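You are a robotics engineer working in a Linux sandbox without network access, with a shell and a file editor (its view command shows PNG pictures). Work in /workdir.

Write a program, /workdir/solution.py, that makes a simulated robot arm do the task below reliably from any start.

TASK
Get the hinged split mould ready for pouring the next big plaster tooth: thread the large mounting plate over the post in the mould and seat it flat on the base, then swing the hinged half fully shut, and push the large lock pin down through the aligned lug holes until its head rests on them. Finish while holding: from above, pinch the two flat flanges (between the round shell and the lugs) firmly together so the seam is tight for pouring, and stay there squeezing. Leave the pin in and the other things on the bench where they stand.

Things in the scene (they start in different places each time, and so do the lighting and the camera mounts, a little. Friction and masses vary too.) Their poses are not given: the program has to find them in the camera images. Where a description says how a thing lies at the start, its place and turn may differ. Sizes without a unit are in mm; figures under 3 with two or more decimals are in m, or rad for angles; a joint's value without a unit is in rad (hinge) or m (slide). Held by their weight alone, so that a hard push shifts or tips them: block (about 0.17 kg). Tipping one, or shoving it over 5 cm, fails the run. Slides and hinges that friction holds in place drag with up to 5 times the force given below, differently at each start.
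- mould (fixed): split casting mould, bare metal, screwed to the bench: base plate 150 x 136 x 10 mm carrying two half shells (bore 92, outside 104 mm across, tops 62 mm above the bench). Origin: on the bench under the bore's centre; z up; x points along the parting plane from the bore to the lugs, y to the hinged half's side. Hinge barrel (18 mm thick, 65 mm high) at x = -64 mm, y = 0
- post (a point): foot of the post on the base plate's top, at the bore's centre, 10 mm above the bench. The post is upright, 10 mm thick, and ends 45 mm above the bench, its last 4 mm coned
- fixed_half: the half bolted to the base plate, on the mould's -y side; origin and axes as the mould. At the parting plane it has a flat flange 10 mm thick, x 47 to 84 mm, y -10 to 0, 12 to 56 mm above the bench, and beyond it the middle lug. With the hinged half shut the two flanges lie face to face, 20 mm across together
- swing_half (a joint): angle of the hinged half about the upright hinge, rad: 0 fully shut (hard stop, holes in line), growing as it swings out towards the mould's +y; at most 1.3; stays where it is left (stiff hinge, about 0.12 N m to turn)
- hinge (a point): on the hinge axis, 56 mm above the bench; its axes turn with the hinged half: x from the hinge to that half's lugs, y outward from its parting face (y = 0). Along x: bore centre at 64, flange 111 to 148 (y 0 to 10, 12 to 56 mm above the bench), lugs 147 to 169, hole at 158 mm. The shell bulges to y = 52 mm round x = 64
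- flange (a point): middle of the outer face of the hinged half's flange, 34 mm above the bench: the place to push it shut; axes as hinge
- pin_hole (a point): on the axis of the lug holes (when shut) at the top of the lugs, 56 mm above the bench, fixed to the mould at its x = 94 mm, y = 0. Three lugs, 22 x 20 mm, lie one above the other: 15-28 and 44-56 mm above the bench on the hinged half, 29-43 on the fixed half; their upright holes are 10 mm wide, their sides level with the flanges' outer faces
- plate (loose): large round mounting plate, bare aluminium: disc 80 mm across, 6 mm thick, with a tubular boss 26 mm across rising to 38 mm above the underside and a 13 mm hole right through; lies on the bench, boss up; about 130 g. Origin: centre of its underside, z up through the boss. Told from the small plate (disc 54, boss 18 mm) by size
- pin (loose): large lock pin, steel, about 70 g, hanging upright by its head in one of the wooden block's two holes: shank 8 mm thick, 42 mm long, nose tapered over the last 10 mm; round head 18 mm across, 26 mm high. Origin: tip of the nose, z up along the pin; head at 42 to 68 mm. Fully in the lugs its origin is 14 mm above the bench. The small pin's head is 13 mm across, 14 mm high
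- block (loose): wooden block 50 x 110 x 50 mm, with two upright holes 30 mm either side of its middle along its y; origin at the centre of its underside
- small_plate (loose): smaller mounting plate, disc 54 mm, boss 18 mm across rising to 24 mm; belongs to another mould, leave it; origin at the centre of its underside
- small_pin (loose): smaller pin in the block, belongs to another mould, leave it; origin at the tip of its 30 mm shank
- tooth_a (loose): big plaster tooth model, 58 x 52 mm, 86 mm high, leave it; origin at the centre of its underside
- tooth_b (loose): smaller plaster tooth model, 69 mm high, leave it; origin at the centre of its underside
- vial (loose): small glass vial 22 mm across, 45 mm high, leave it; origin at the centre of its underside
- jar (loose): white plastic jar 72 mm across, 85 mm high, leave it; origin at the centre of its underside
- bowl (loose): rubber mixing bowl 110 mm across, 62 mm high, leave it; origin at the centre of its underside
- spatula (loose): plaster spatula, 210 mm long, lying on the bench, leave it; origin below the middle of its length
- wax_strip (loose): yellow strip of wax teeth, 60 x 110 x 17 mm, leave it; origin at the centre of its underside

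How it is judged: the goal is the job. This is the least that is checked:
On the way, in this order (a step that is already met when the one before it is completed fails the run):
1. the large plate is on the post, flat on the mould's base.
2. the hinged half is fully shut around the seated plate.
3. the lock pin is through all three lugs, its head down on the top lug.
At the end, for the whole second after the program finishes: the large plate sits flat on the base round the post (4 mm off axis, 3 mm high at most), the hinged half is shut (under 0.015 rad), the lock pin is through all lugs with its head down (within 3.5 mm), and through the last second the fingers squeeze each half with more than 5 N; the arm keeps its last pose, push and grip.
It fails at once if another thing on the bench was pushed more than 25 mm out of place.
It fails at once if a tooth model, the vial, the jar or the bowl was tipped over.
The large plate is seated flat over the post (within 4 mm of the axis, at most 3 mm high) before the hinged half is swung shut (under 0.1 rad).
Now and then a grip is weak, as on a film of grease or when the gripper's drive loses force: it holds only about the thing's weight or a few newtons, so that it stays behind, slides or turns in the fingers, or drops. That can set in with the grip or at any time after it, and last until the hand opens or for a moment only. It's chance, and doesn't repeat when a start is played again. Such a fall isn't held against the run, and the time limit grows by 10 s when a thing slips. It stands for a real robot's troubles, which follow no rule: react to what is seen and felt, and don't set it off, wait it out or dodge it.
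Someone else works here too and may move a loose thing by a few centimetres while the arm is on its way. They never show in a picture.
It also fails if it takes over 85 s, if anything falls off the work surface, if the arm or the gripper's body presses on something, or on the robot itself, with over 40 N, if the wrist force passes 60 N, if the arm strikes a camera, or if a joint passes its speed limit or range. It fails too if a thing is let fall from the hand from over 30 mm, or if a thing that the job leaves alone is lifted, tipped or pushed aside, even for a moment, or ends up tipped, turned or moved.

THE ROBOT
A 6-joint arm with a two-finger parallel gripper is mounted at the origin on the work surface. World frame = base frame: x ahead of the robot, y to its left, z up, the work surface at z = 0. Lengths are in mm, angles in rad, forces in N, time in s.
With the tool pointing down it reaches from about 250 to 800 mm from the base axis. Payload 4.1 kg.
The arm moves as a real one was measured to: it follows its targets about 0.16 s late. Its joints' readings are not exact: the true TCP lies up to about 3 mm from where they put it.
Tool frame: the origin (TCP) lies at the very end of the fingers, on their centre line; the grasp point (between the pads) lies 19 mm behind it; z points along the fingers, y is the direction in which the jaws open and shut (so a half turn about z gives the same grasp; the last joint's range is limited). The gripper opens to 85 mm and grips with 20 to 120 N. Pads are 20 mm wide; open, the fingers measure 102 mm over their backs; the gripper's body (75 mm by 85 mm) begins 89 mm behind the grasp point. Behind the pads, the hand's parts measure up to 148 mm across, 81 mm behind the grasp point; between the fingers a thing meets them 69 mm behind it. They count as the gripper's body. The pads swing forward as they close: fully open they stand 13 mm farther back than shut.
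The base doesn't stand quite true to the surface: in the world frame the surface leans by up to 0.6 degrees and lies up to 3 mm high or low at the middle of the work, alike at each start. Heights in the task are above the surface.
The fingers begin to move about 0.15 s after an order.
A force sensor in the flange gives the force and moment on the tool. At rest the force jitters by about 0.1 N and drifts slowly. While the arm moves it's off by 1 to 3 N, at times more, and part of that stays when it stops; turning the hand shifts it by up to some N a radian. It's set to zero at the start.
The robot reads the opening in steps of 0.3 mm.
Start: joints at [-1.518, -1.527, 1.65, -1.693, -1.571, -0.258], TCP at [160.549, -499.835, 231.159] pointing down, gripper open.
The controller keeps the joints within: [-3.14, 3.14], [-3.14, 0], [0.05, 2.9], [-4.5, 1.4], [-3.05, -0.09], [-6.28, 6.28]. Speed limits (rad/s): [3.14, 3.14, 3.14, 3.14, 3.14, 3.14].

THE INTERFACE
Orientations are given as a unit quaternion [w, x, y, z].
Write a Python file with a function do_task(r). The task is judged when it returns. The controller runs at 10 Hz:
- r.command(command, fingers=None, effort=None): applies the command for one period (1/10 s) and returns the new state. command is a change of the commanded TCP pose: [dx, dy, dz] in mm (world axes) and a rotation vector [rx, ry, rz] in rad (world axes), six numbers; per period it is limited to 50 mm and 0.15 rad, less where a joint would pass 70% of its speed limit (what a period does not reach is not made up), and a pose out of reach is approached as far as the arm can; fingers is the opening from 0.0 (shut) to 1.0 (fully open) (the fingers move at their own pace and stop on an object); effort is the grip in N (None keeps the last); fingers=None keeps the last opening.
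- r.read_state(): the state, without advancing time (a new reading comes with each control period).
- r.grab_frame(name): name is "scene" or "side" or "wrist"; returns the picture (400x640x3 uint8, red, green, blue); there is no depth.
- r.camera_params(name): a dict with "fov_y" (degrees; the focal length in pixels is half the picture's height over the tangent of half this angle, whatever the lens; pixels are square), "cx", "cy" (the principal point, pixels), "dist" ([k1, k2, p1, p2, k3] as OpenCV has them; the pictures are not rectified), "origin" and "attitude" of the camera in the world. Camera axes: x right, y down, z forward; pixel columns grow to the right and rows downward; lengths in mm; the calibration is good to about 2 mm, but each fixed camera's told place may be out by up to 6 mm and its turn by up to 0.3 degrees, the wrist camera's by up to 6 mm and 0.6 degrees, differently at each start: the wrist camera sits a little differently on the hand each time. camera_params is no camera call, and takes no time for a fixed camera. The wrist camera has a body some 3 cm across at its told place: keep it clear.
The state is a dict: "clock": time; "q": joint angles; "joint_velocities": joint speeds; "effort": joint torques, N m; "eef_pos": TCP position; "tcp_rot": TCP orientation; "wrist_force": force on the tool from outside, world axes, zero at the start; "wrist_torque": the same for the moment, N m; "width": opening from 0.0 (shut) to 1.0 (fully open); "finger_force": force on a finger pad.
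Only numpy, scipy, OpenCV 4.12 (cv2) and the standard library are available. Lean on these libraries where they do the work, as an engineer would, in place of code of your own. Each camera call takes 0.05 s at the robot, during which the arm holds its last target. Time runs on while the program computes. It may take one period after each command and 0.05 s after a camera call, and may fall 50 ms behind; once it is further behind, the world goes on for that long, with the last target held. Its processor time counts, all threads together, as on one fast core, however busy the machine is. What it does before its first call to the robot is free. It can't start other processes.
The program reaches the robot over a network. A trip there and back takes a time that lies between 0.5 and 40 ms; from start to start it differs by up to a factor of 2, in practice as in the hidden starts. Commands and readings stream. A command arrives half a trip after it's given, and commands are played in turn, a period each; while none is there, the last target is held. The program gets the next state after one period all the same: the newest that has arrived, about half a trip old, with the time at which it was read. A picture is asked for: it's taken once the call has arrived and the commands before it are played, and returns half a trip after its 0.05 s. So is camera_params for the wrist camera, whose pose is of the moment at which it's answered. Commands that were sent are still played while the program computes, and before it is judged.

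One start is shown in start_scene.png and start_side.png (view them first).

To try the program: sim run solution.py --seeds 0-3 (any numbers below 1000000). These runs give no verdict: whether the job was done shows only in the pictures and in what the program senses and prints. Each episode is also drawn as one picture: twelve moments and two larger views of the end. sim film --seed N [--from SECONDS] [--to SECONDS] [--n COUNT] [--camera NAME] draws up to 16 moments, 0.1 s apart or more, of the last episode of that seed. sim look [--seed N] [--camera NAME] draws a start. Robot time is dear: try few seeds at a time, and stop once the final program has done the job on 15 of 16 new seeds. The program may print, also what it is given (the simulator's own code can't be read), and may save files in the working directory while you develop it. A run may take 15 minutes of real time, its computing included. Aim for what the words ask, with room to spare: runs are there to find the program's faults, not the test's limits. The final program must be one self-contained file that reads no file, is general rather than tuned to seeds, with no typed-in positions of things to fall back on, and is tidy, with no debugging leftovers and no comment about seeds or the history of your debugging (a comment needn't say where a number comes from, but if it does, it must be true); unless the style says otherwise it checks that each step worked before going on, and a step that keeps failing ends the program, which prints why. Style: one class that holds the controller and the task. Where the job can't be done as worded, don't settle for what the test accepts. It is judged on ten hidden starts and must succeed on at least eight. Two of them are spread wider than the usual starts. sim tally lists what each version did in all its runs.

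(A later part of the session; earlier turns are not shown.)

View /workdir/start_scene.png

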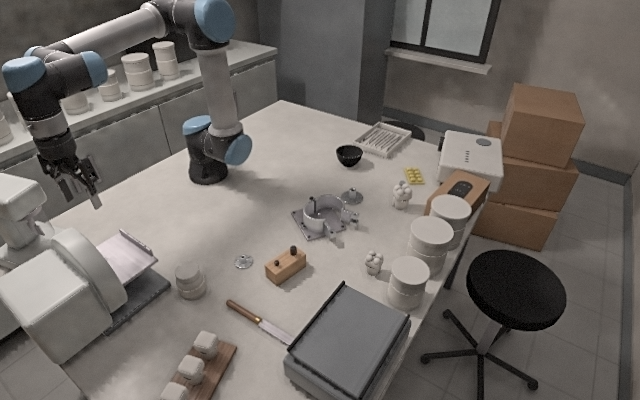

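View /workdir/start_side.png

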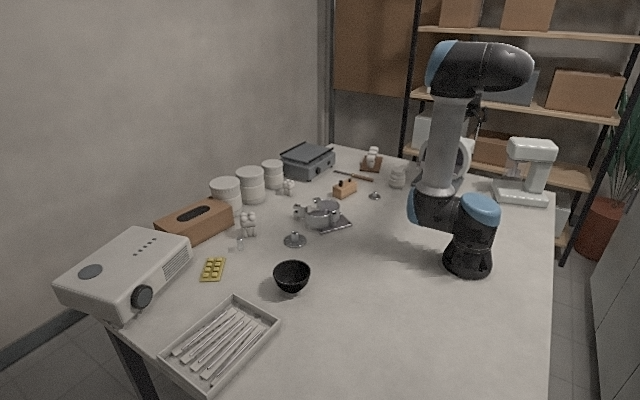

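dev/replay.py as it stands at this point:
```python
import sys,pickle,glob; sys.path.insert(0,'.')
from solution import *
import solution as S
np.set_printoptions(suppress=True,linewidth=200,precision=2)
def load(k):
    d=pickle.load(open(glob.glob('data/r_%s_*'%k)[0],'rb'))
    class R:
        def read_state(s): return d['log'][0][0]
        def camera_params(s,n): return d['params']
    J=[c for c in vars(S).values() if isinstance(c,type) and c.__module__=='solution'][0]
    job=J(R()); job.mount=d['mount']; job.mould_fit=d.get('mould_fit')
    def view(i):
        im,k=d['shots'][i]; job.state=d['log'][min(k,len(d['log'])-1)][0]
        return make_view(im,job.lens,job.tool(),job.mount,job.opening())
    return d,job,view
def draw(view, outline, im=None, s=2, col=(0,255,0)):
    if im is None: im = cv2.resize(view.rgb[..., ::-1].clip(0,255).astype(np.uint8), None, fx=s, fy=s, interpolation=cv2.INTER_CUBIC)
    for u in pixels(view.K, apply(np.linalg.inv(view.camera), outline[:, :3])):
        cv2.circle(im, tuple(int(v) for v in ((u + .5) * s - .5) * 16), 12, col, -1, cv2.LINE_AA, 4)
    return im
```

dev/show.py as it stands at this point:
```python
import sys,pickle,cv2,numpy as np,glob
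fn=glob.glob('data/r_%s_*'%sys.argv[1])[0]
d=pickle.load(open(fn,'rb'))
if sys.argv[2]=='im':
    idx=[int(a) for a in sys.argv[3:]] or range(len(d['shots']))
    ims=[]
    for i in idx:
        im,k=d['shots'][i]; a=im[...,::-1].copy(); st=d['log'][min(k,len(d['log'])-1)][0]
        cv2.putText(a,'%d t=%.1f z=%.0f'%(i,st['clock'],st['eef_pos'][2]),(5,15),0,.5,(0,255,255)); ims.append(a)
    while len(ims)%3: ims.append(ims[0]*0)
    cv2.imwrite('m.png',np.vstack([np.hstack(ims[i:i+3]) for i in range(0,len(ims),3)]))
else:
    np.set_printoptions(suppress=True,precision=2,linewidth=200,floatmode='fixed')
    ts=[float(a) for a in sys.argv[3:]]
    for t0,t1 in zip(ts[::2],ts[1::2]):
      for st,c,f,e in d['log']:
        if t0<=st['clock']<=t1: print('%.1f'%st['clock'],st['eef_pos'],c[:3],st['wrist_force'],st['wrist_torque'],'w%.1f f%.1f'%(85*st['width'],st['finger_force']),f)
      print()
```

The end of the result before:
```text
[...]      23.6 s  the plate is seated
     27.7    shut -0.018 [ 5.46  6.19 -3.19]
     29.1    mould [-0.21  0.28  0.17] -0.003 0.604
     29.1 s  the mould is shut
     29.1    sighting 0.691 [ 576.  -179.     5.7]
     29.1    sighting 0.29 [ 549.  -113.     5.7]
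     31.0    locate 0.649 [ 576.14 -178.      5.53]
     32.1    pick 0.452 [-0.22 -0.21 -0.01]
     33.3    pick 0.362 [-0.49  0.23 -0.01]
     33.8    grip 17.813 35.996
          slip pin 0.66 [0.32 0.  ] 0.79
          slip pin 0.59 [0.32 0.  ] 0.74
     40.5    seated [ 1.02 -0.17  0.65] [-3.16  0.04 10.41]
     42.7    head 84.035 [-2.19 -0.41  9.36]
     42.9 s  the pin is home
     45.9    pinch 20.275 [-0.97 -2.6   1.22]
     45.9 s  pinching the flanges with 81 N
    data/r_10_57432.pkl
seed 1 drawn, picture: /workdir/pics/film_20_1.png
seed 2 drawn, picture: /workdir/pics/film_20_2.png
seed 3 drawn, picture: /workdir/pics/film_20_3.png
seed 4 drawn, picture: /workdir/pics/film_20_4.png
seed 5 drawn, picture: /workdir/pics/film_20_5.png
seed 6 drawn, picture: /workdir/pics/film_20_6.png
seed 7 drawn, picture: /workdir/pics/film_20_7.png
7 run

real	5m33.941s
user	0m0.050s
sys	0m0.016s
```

```bash
cd /workdir; cat > dev/t7.py <<'E'
import sys; sys.path.insert(0,'dev')
from replay import *
ims=[];im2=[]
for k in (5,6,7,8,9,10,11):
    d,job,view=load(k)
    L=d['log']; 
    for name,w,z0,z1 in (('plate',(20,27),48,28),('pin',(12,17),95,66)):
        rows=[(s['eef_pos'],s['wrist_force'],s['wrist_torque'],c) for s,c,f,e in L if w[0]<85*s['width']<w[1] and s['finger_force']>20 and c[2]<0 and norm(s['eef_pos'][:2]-job.mould[:2,3])<100]
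        z=np.array([r[0][2] for r in rows]);F=np.array([r[1] for r in rows]);T=np.array([r[2] for r in rows])
        pre=(z>z0+7)&(z<z0+14); ins=(z<z0)&(z>z1)
        print(k,name,F[ins].mean(0)-F[pre].mean(0),T[ins].mean(0)-T[pre].mean(0),end='   ')
    print()
    n=len(d['shots'])
    for lst,i in ((ims,n-1),(im2,n-3)):
        a=cv2.resize(view(i).rgb[190:310,245:335,::-1].clip(0,255),None,fx=3,fy=3,interpolation=cv2.INTER_CUBIC); lst.append((255*(a.clip(0,255)/255)**.7).astype(np.uint8))
cv2.imwrite('m.png',np.vstack([np.hstack(ims),np.hstack(im2)]))
E
python3 dev/t7.py
```

View /workdir/m.png

```text
5 plate [-0.13  0.26 -0.72] [ 0.01  0.01 -0.  ]   5 pin [ 0.3   0.75 -0.09] [ 0.   -0.01  0.01]   
6 plate [-0.01 -0.36 -0.29] [-0.01 -0.    0.  ]   6 pin [-0.1   0.25 -0.25] [-0.    0.01 -0.  ]   
7 plate [-0.28  1.03  0.43] [ 0.02  0.   -0.  ]   7 pin [-0.1  -0.14  0.5 ] [-0.    0.01  0.  ]   
8 plate [ 0.01 -0.57 -0.33] [ 0.02 -0.    0.01]   8 pin [-0.24 -0.54 -0.37] [ 0.02 -0.02  0.01]   
9 plate [ 0.49  0.1  -0.04] [-0.01 -0.03 -0.03]   9 pin [ 0.3  -0.82  0.61] [-0.26 -0.22  0.01]   
10 plate [0.03 0.75 0.37] [ 0.01 -0.01  0.01]   10 pin [0.19 0.56 0.14] [-0.01 -0.    0.  ]   
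11 plate [ 0.15 -0.03  0.77] [-0.02 -0.    0.02]   11 pin [1.5  0.13 0.48] [-0.1  -0.56 -0.03]
```

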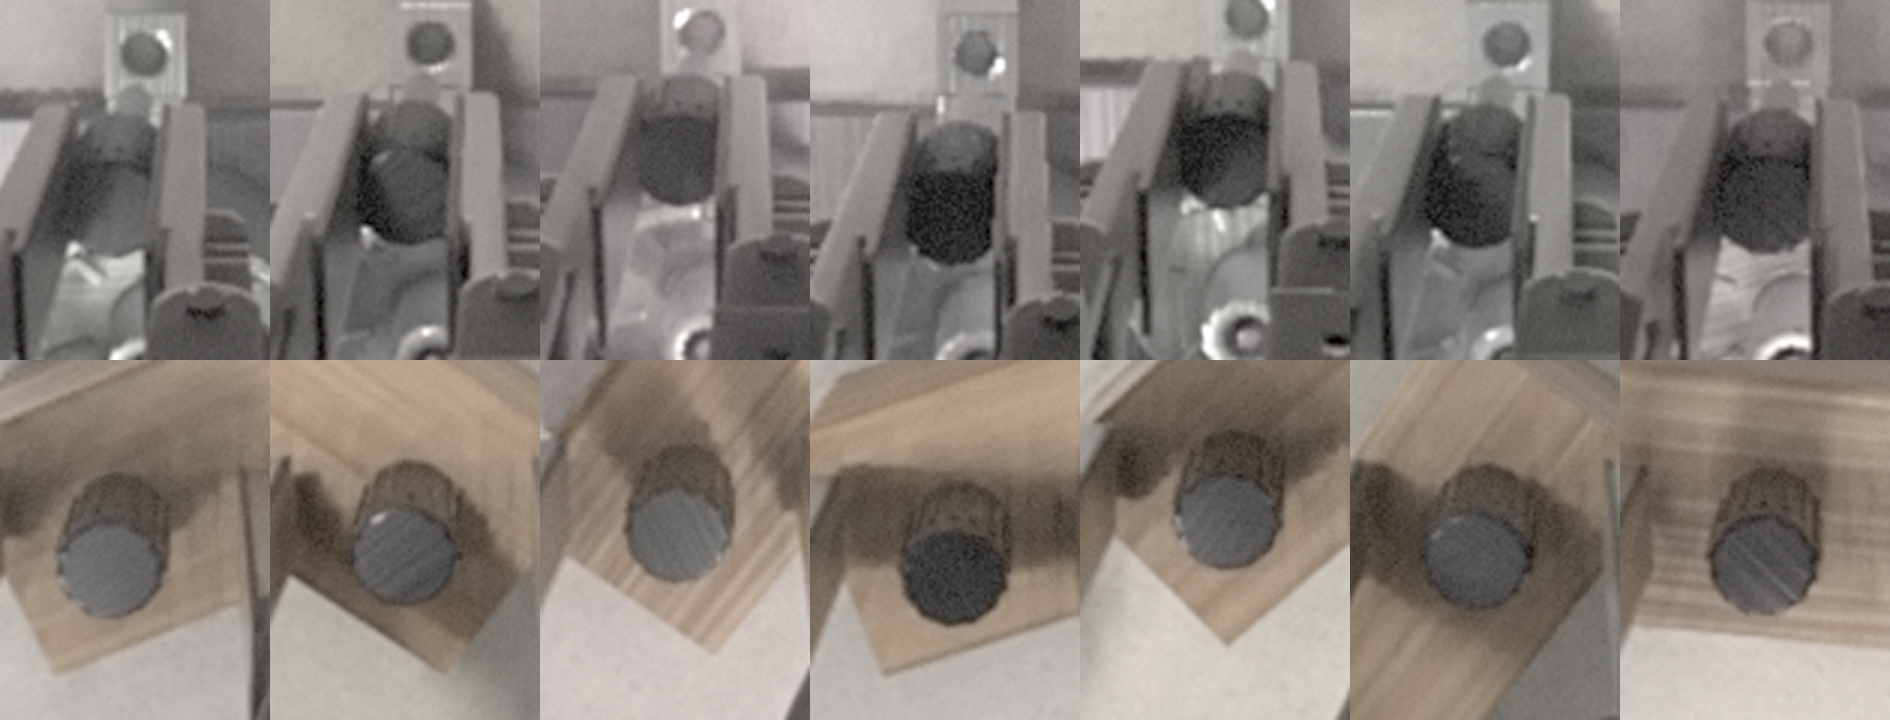

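```bash
cd /workdir; python3 - <<'E'
import sys; sys.path.insert(0,'dev')
from replay import *
ims=[]
for k in (7,5,6):
  d,job,view=load(k); n=len(d['shots'])
  for i in (n-3,n-2,n-1):
    a=cv2.resize(view(i).rgb[190:310,245:335,::-1].clip(0,255),None,fx=2.4,fy=2.4,interpolation=cv2.INTER_CUBIC); a=(255*(a.clip(0,255)/255)**.7).astype(np.uint8)
    for r in range(0,288,24): a[r,:12]=(0,255,0); a[r,-12:]=(0,255,0)
    ims.append(a)
cv2.imwrite('m.png',cv2.resize(np.hstack(ims),None,fx=1,fy=1))
E
python3 dev/show.py 7 log 33.2 40.5 | cut -c1-150; sim tally
```

View /workdir/m.png

```text
33.2 [ 629.97 -265.30   50.83] [0.00 0.00 0.00] [ 2.08 -1.15  0.60] [-0.04 -0.05  0.02] w42.1 f0.0 0.0
33.3 [ 629.96 -265.30   50.82] [0.00 0.00 0.00] [ 1.94 -1.08  0.78] [-0.04 -0.06  0.02] w37.2 f0.0 None
33.4 [ 629.96 -265.30   50.81] [0.00 0.00 0.00] [ 1.89 -1.23  0.64] [-0.04 -0.06  0.01] w22.4 f0.0 None
33.5 [ 630.08 -265.38   51.04] [0.00 0.00 0.00] [ 1.99 -1.26  2.84] [-0.05 -0.06  0.02] w15.1 f36.1 None
33.6 [ 630.09 -265.38   51.05] [0.00 0.00 0.00] [ 2.45 -1.48  2.76] [-0.06 -0.06  0.02] w15.1 f36.1 None
33.7 [ 630.01 -265.34   51.12] [0.00 0.00 2.34] [ 1.86 -1.08  0.40] [-0.05 -0.05  0.01] w15.1 f36.0 None
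33.8 [ 629.85 -265.24   52.31] [0.00 0.00 5.16] [ 2.89 -0.59 -0.66] [-0.05 -0.06  0.01] w15.1 f36.0 None
33.9 [ 629.87 -265.25   55.87] [0.00 0.00 5.16] [ 3.03 -1.11 -1.06] [-0.04 -0.11 -0.00] w15.1 f36.0 None
34.0 [ 629.95 -265.29   60.44] [0.00 0.00 2.34] [ 2.66 -0.91 -1.34] [-0.05 -0.10  0.02] w15.1 f36.0 None
34.1 [ 629.99 -265.32   63.83] [0.00 0.00 0.00] [ 2.69 -1.48 -1.17] [-0.03 -0.11  0.00] w15.1 f36.0 None
34.3 [ 629.95 -265.29   65.50] [0.00 0.00 0.00] [ 2.30 -1.39 -0.91] [-0.04 -0.09  0.02] w15.1 f36.0 None
34.4 [ 629.88 -265.25   65.97] [0.00 0.00 5.30] [ 2.12 -1.16 -1.79] [-0.03 -0.08  0.01] w15.1 f36.0 None
34.5 [ 629.77 -265.20   69.33] [ 0.00  0.00 13.26] [ 2.51 -1.66 -1.85] [-0.04 -0.09  0.01] w15.1 f36.0 None
34.6 [ 629.80 -265.21   78.49] [ 0.00  0.00 17.24] [ 3.50 -0.97 -1.17] [-0.06 -0.09  0.02] w15.1 f36.0 None
34.7 [ 629.97 -265.31   92.73] [ 0.00  0.00 17.24] [ 2.34 -1.44 -0.62] [-0.04 -0.08  0.02] w15.1 f36.0 None
34.8 [ 630.12 -265.41  108.94] [ 0.00  0.00 13.26] [ 1.88  0.18 -1.37] [-0.04 -0.10  0.01] w15.1 f36.0 None
34.9 [ 630.21 -265.46  123.37] [0.00 0.00 5.30] [ 1.54 -2.09 -0.20] [-0.05 -0.09  0.01] w15.1 f36.0 None
35.0 [ 630.37 -265.16  132.49] [2.90 4.79 0.00] [ 3.05 -1.47  0.07] [-0.09 -0.07  0.00] w15.1 f36.0 None
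35.1 [ 632.17 -262.01  136.03] [ 7.64 12.64  0.00] [ 2.19 -2.29  0.15] [-0.17 -0.01  0.02] w17.4 f4.7 None
35.2 [ 637.43 -253.24  136.99] [10.80 17.87  0.00] [ 1.22 -2.69  0.26] [-0.17 -0.00  0.03] w14.2 f40.6 None
35.3 [ 646.22 -238.85  137.26] [12.38 20.48  0.00] [ 2.27 -2.40 -1.65] [-0.12 -0.03  0.02] w14.2 f40.6 None
35.4 [ 657.34 -220.64  137.35] [12.38 20.48  0.00] [ 0.26 -1.09 -1.18] [-0.09 -0.04  0.02] w14.2 f40.6 None
35.5 [ 669.26 -200.96  137.34] [10.80 17.87  0.00] [ 2.90 -0.67  0.54] [-0.04 -0.10  0.02] w14.2 f40.6 None
35.6 [ 680.44 -182.35  137.37] [ 7.64 12.64  0.00] [ 3.71 -0.98 -0.67] [ 0.02 -0.14  0.03] w14.2 f40.6 None
35.7 [ 689.30 -167.41  137.37] [2.90 4.79 0.00] [ 2.97  0.03 -1.31] [ 0.10 -0.16  0.01] w14.2 f40.6 None
35.8 [ 694.60 -158.51  137.05] [-0.03  0.02 -4.93] [ 3.38 -0.07 -0.86] [ 0.08 -0.17  0.00] w14.2 f40.6 None
35.9 [ 696.66 -155.05  134.12] [-0.05  0.04 -9.15] [ 3.00 -0.83  1.05] [ 0.01 -0.11  0.01] w14.2 f40.6 None
36.0 [ 697.16 -154.05  127.76] [-0.03  0.02 -4.93] [ 3.66 -1.89 -0.23] [-0.02 -0.11  0.01] w14.2 f40.6 None
36.2 [ 697.18 -153.66  120.03] [0.00 0.00 0.00] [ 2.87 -1.24 -1.26] [-0.04 -0.09  0.02] w14.2 f40.6 None
36.3 [ 697.24 -153.64  118.64] [-0.01  0.01 -2.26] [ 2.99 -0.72 -0.27] [-0.02 -0.11  0.02] w14.2 f40.6 None
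36.4 [ 697.30 -153.65  117.00] [-0.02  0.02 -4.20] [ 2.73 -1.07  0.21] [-0.04 -0.09  0.01] w14.2 f40.6 None
36.5 [ 697.27 -153.64  113.98] [-0.01  0.01 -2.26] [ 2.71 -1.44 -0.63] [-0.06 -0.09  0.03] w14.2 f40.6 None
36.6 [ 697.19 -153.60  111.25] [0.00 0.00 0.00] [ 2.55 -0.97 -0.41] [-0.04 -0.09  0.02] w14.2 f40.6 None
36.7 [ 697.18 -153.59  110.04] [0.00 0.00 0.00] [ 2.68 -1.09 -0.01] [-0.03 -0.09  0.01] w14.2 f40.6 None
36.8 [ 697.20 -153.60  109.72] [0.00 0.00 0.00] [ 3.08 -0.94 -0.22] [-0.03 -0.09  0.01] w14.2 f40.6 None
36.9 [ 697.23 -153.61  109.59] [ 0.00  0.00 -1.00] [ 2.73 -1.05 -0.29] [-0.04 -0.09  0.02] w14.2 f40.6 None
37.0 [ 697.24 -153.61  109.02] [ 0.00  0.00 -1.00] [ 3.02 -0.88 -0.25] [-0.04 -0.09  0.01] w14.2 f40.6 None
37.1 [ 697.22 -153.61  108.13] [ 0.00  0.00 -1.00] [ 3.02 -0.73 -1.07] [-0.04 -0.08  0.01] w14.2 f40.6 None
37.2 [ 697.22 -153.61  107.17] [ 0.00  0.00 -1.00] [ 2.51 -1.16 -1.34] [-0.04 -0.11  0.01] w14.2 f40.6 None
37.3 [ 697.22 -153.61  106.18] [ 0.00  0.00 -1.00] [ 2.38 -1.14 -0.77] [-0.05 -0.08  0.01] w14.2 f40.6 None
37.4 [ 697.22 -153.61  105.18] [ 0.00  0.00 -1.00] [ 2.51 -0.93 -1.17] [-0.03 -0.10  0.01] w14.2 f40.6 None
37.5 [ 697.22 -153.61  104.18] [ 0.00  0.00 -1.00] [ 2.33 -0.39 -0.84] [-0.03 -0.09  0.01] w14.2 f40.6 None
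37.6 [ 697.22 -153.61  103.18] [ 0.00  0.00 -1.00] [ 2.77 -0.66 -0.72] [-0.04 -0.08  0.01] w14.2 f40.6 None
37.7 [ 697.22 -153.61  102.18] [ 0.00  0.00 -1.00] [ 2.61 -0.40 -0.64] [-0.03 -0.08  0.01] w14.2 f40.6 None
37.8 [ 697.24 -153.61  101.08] [ 0.00  0.00 -2.80] [ 3.05 -0.77 -0.81] [-0.05 -0.10  0.01] w14.2 f40.6 None
37.9 [ 697.25 -153.62   99.11] [ 0.00  0.00 -2.80] [ 1.95 -1.57 -0.60] [-0.06 -0.10  0.01] w14.2 f40.6 None
38.0 [ 697.23 -153.61   96.53] [ 0.00  0.00 -2.80] [ 2.57 -1.11 -0.79] [-0.06 -0.09  0.03] w14.2 f40.6 None
38.1 [ 697.23 -153.61   93.79] [ 0.00  0.00 -2.80] [ 2.43 -1.30 -0.09] [-0.05 -0.09  0.02] w14.2 f40.6 None
38.2 [ 697.22 -153.61   91.00] [ 0.00  0.00 -2.80] [ 2.34 -1.41 -0.02] [-0.07 -0.08  0.01] w14.2 f40.6 None
38.3 [ 697.22 -153.61   88.21] [ 0.00  0.00 -2.80] [ 2.72 -1.33  0.02] [-0.06 -0.08  0.02] w14.2 f40.6 None
38.4 [ 697.23 -153.61   85.42] [ 0.00  0.00 -2.80] [ 3.09 -1.53 -0.14] [-0.05 -0.09  0.02] w14.2 f40.6 None
38.5 [ 697.23 -153.61   82.62] [ 0.00  0.00 -2.80] [ 3.05 -0.57 -0.15] [-0.04 -0.10  0.02] w14.2 f40.6 None
38.6 [ 697.22 -153.61   79.80] [ 0.00  0.00 -2.80] [ 2.72 -0.63 -0.27] [-0.05 -0.09  0.01] w14.2 f40.6 None
38.7 [ 697.22 -153.61   77.01] [ 0.00  0.00 -2.80] [ 2.53 -0.91 -0.55] [-0.04 -0.08  0.03] w14.2 f40.6 None
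38.8 [ 697.23 -153.61   74.21] [ 0.00  0.00 -2.80] [ 2.11 -0.40 -0.89] [-0.02 -0.08  0.01] w14.2 f40.6 None
38.9 [ 697.19 -153.60   71.55] [ 0.00  0.00 -0.20] [ 1.68 -1.09 -1.37] [-0.03 -0.08  0.01] w14.2 f40.6 None
39.0 [ 697.18 -153.59   70.14] [ 0.00  0.00 -0.60] [ 2.10 -1.17 -1.61] [-0.03 -0.09  0.02] w14.2 f40.6 None
39.1 [ 697.20 -153.60   69.40] [ 0.00  0.00 -0.60] [ 2.68 -0.81 -0.52] [-0.04 -0.08  0.01] w14.2 f40.6 None
39.2 [ 697.21 -153.60   68.77] [ 0.00  0.00 -0.60] [ 2.60 -0.37 -0.32] [-0.03 -0.08  0.01] w14.2 f40.6 None
39.3 [ 697.22 -153.61   68.16] [ 0.00  0.00 -0.60] [ 2.48 -0.75 -0.20] [-0.04 -0.08  0.02] w14.2 f40.6 None
39.4 [ 697.22 -153.61   67.56] [ 0.00  0.00 -0.60] [ 2.25 -0.87 -0.26] [-0.05 -0.06  0.02] w14.2 f40.6 None
39.5 [ 697.22 -153.61   66.95] [ 0.00  0.00 -0.60] [ 2.45 -0.79 -0.31] [-0.01 -0.07  0.00] w14.2 f40.6 None
39.6 [ 697.21 -153.61   66.35] [ 0.00  0.00 -0.60] [ 2.54 -0.71 -0.37] [-0.03 -0.08  0.00] w14.2 f40.6 None
39.7 [ 697.22 -153.61   65.76] [ 0.00  0.00 -0.60] [ 2.68 -0.72 -0.51] [-0.01 -0.09 -0.00] w14.2 f40.6 None
39.8 [ 697.22 -153.61   65.15] [ 0.00  0.00 -0.60] [ 2.48 -0.36 -0.56] [-0.04 -0.08  0.01] w14.2 f40.6 None
39.9 [ 697.22 -153.61   64.56] [ 0.00  0.00 -0.60] [ 2.57 -0.40 -0.12] [-0.03 -0.09  0.02] w14.2 f40.6 None
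40.0 [ 697.21 -153.61   63.95] [ 0.00  0.00 -0.60] [ 2.46 -0.72 -0.25] [-0.01 -0.07  0.02] w14.2 f40.6 None
40.1 [ 697.22 -153.61   63.37] [ 0.00  0.00 -0.40] [ 1.87 -0.55 -0.25] [-0.02 -0.06  0.00] w14.2 f40.6 None
40.2 [ 697.37 -153.67   63.22] [0.00 0.00 0.00] [ 1.93 -0.33  4.03] [0.04 0.11 0.01] w14.2 f41.1 0.4470588235294118
40.3 [ 697.34 -153.65   63.01] [0.00 0.00 0.00] [ 2.75 -0.29  0.11] [-0.03 -0.08  0.01] w19.2 f0.0 None
40.4 [ 697.25 -153.62   62.73] [0.00 0.00 0.00] [ 2.44 -1.04  0.42] [-0.03 -0.09  0.02] w34.0 f0.0 None
40.5 [ 697.26 -153.62   62.70] [0.00 0.00 0.00] [ 2.53 -1.27  0.26] [-0.05 -0.07  0.02] w38.1 f0.0 None

version 1, dev/probe0.py: 1 runs, on seeds 0; peak wrist force 0 N, highest fall 0 mm, largest shift of a thing to be left alone 0 mm
version 2, dev/probe1.py: 1 runs, on seeds 0; peak wrist force 1 N, highest fall 0 mm, largest shift of a thing to be left alone 0 mm
version 3, dev/probe2.py: 6 runs, on seeds 7-12; peak wrist force 1 N, highest fall 0 mm, largest shift of a thing to be left alone 0 mm
version 4, dev/rec.py: 1 runs, on seeds 0; peak wrist force 49 N, highest fall 0 mm, largest shift of a thing to be left alone 0 mm
version 5, dev/rec.py: 4 runs, on seeds 7-10; peak wrist force 15 N, highest fall 0 mm, largest shift of a thing to be left alone 0 mm
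version 6, dev/rec.py: 7 runs, on seeds 1-7; peak wrist force 19 N, highest fall 0 mm, largest shift of a thing to be left alone 0 mm
The program as it stands hasn't run.
```

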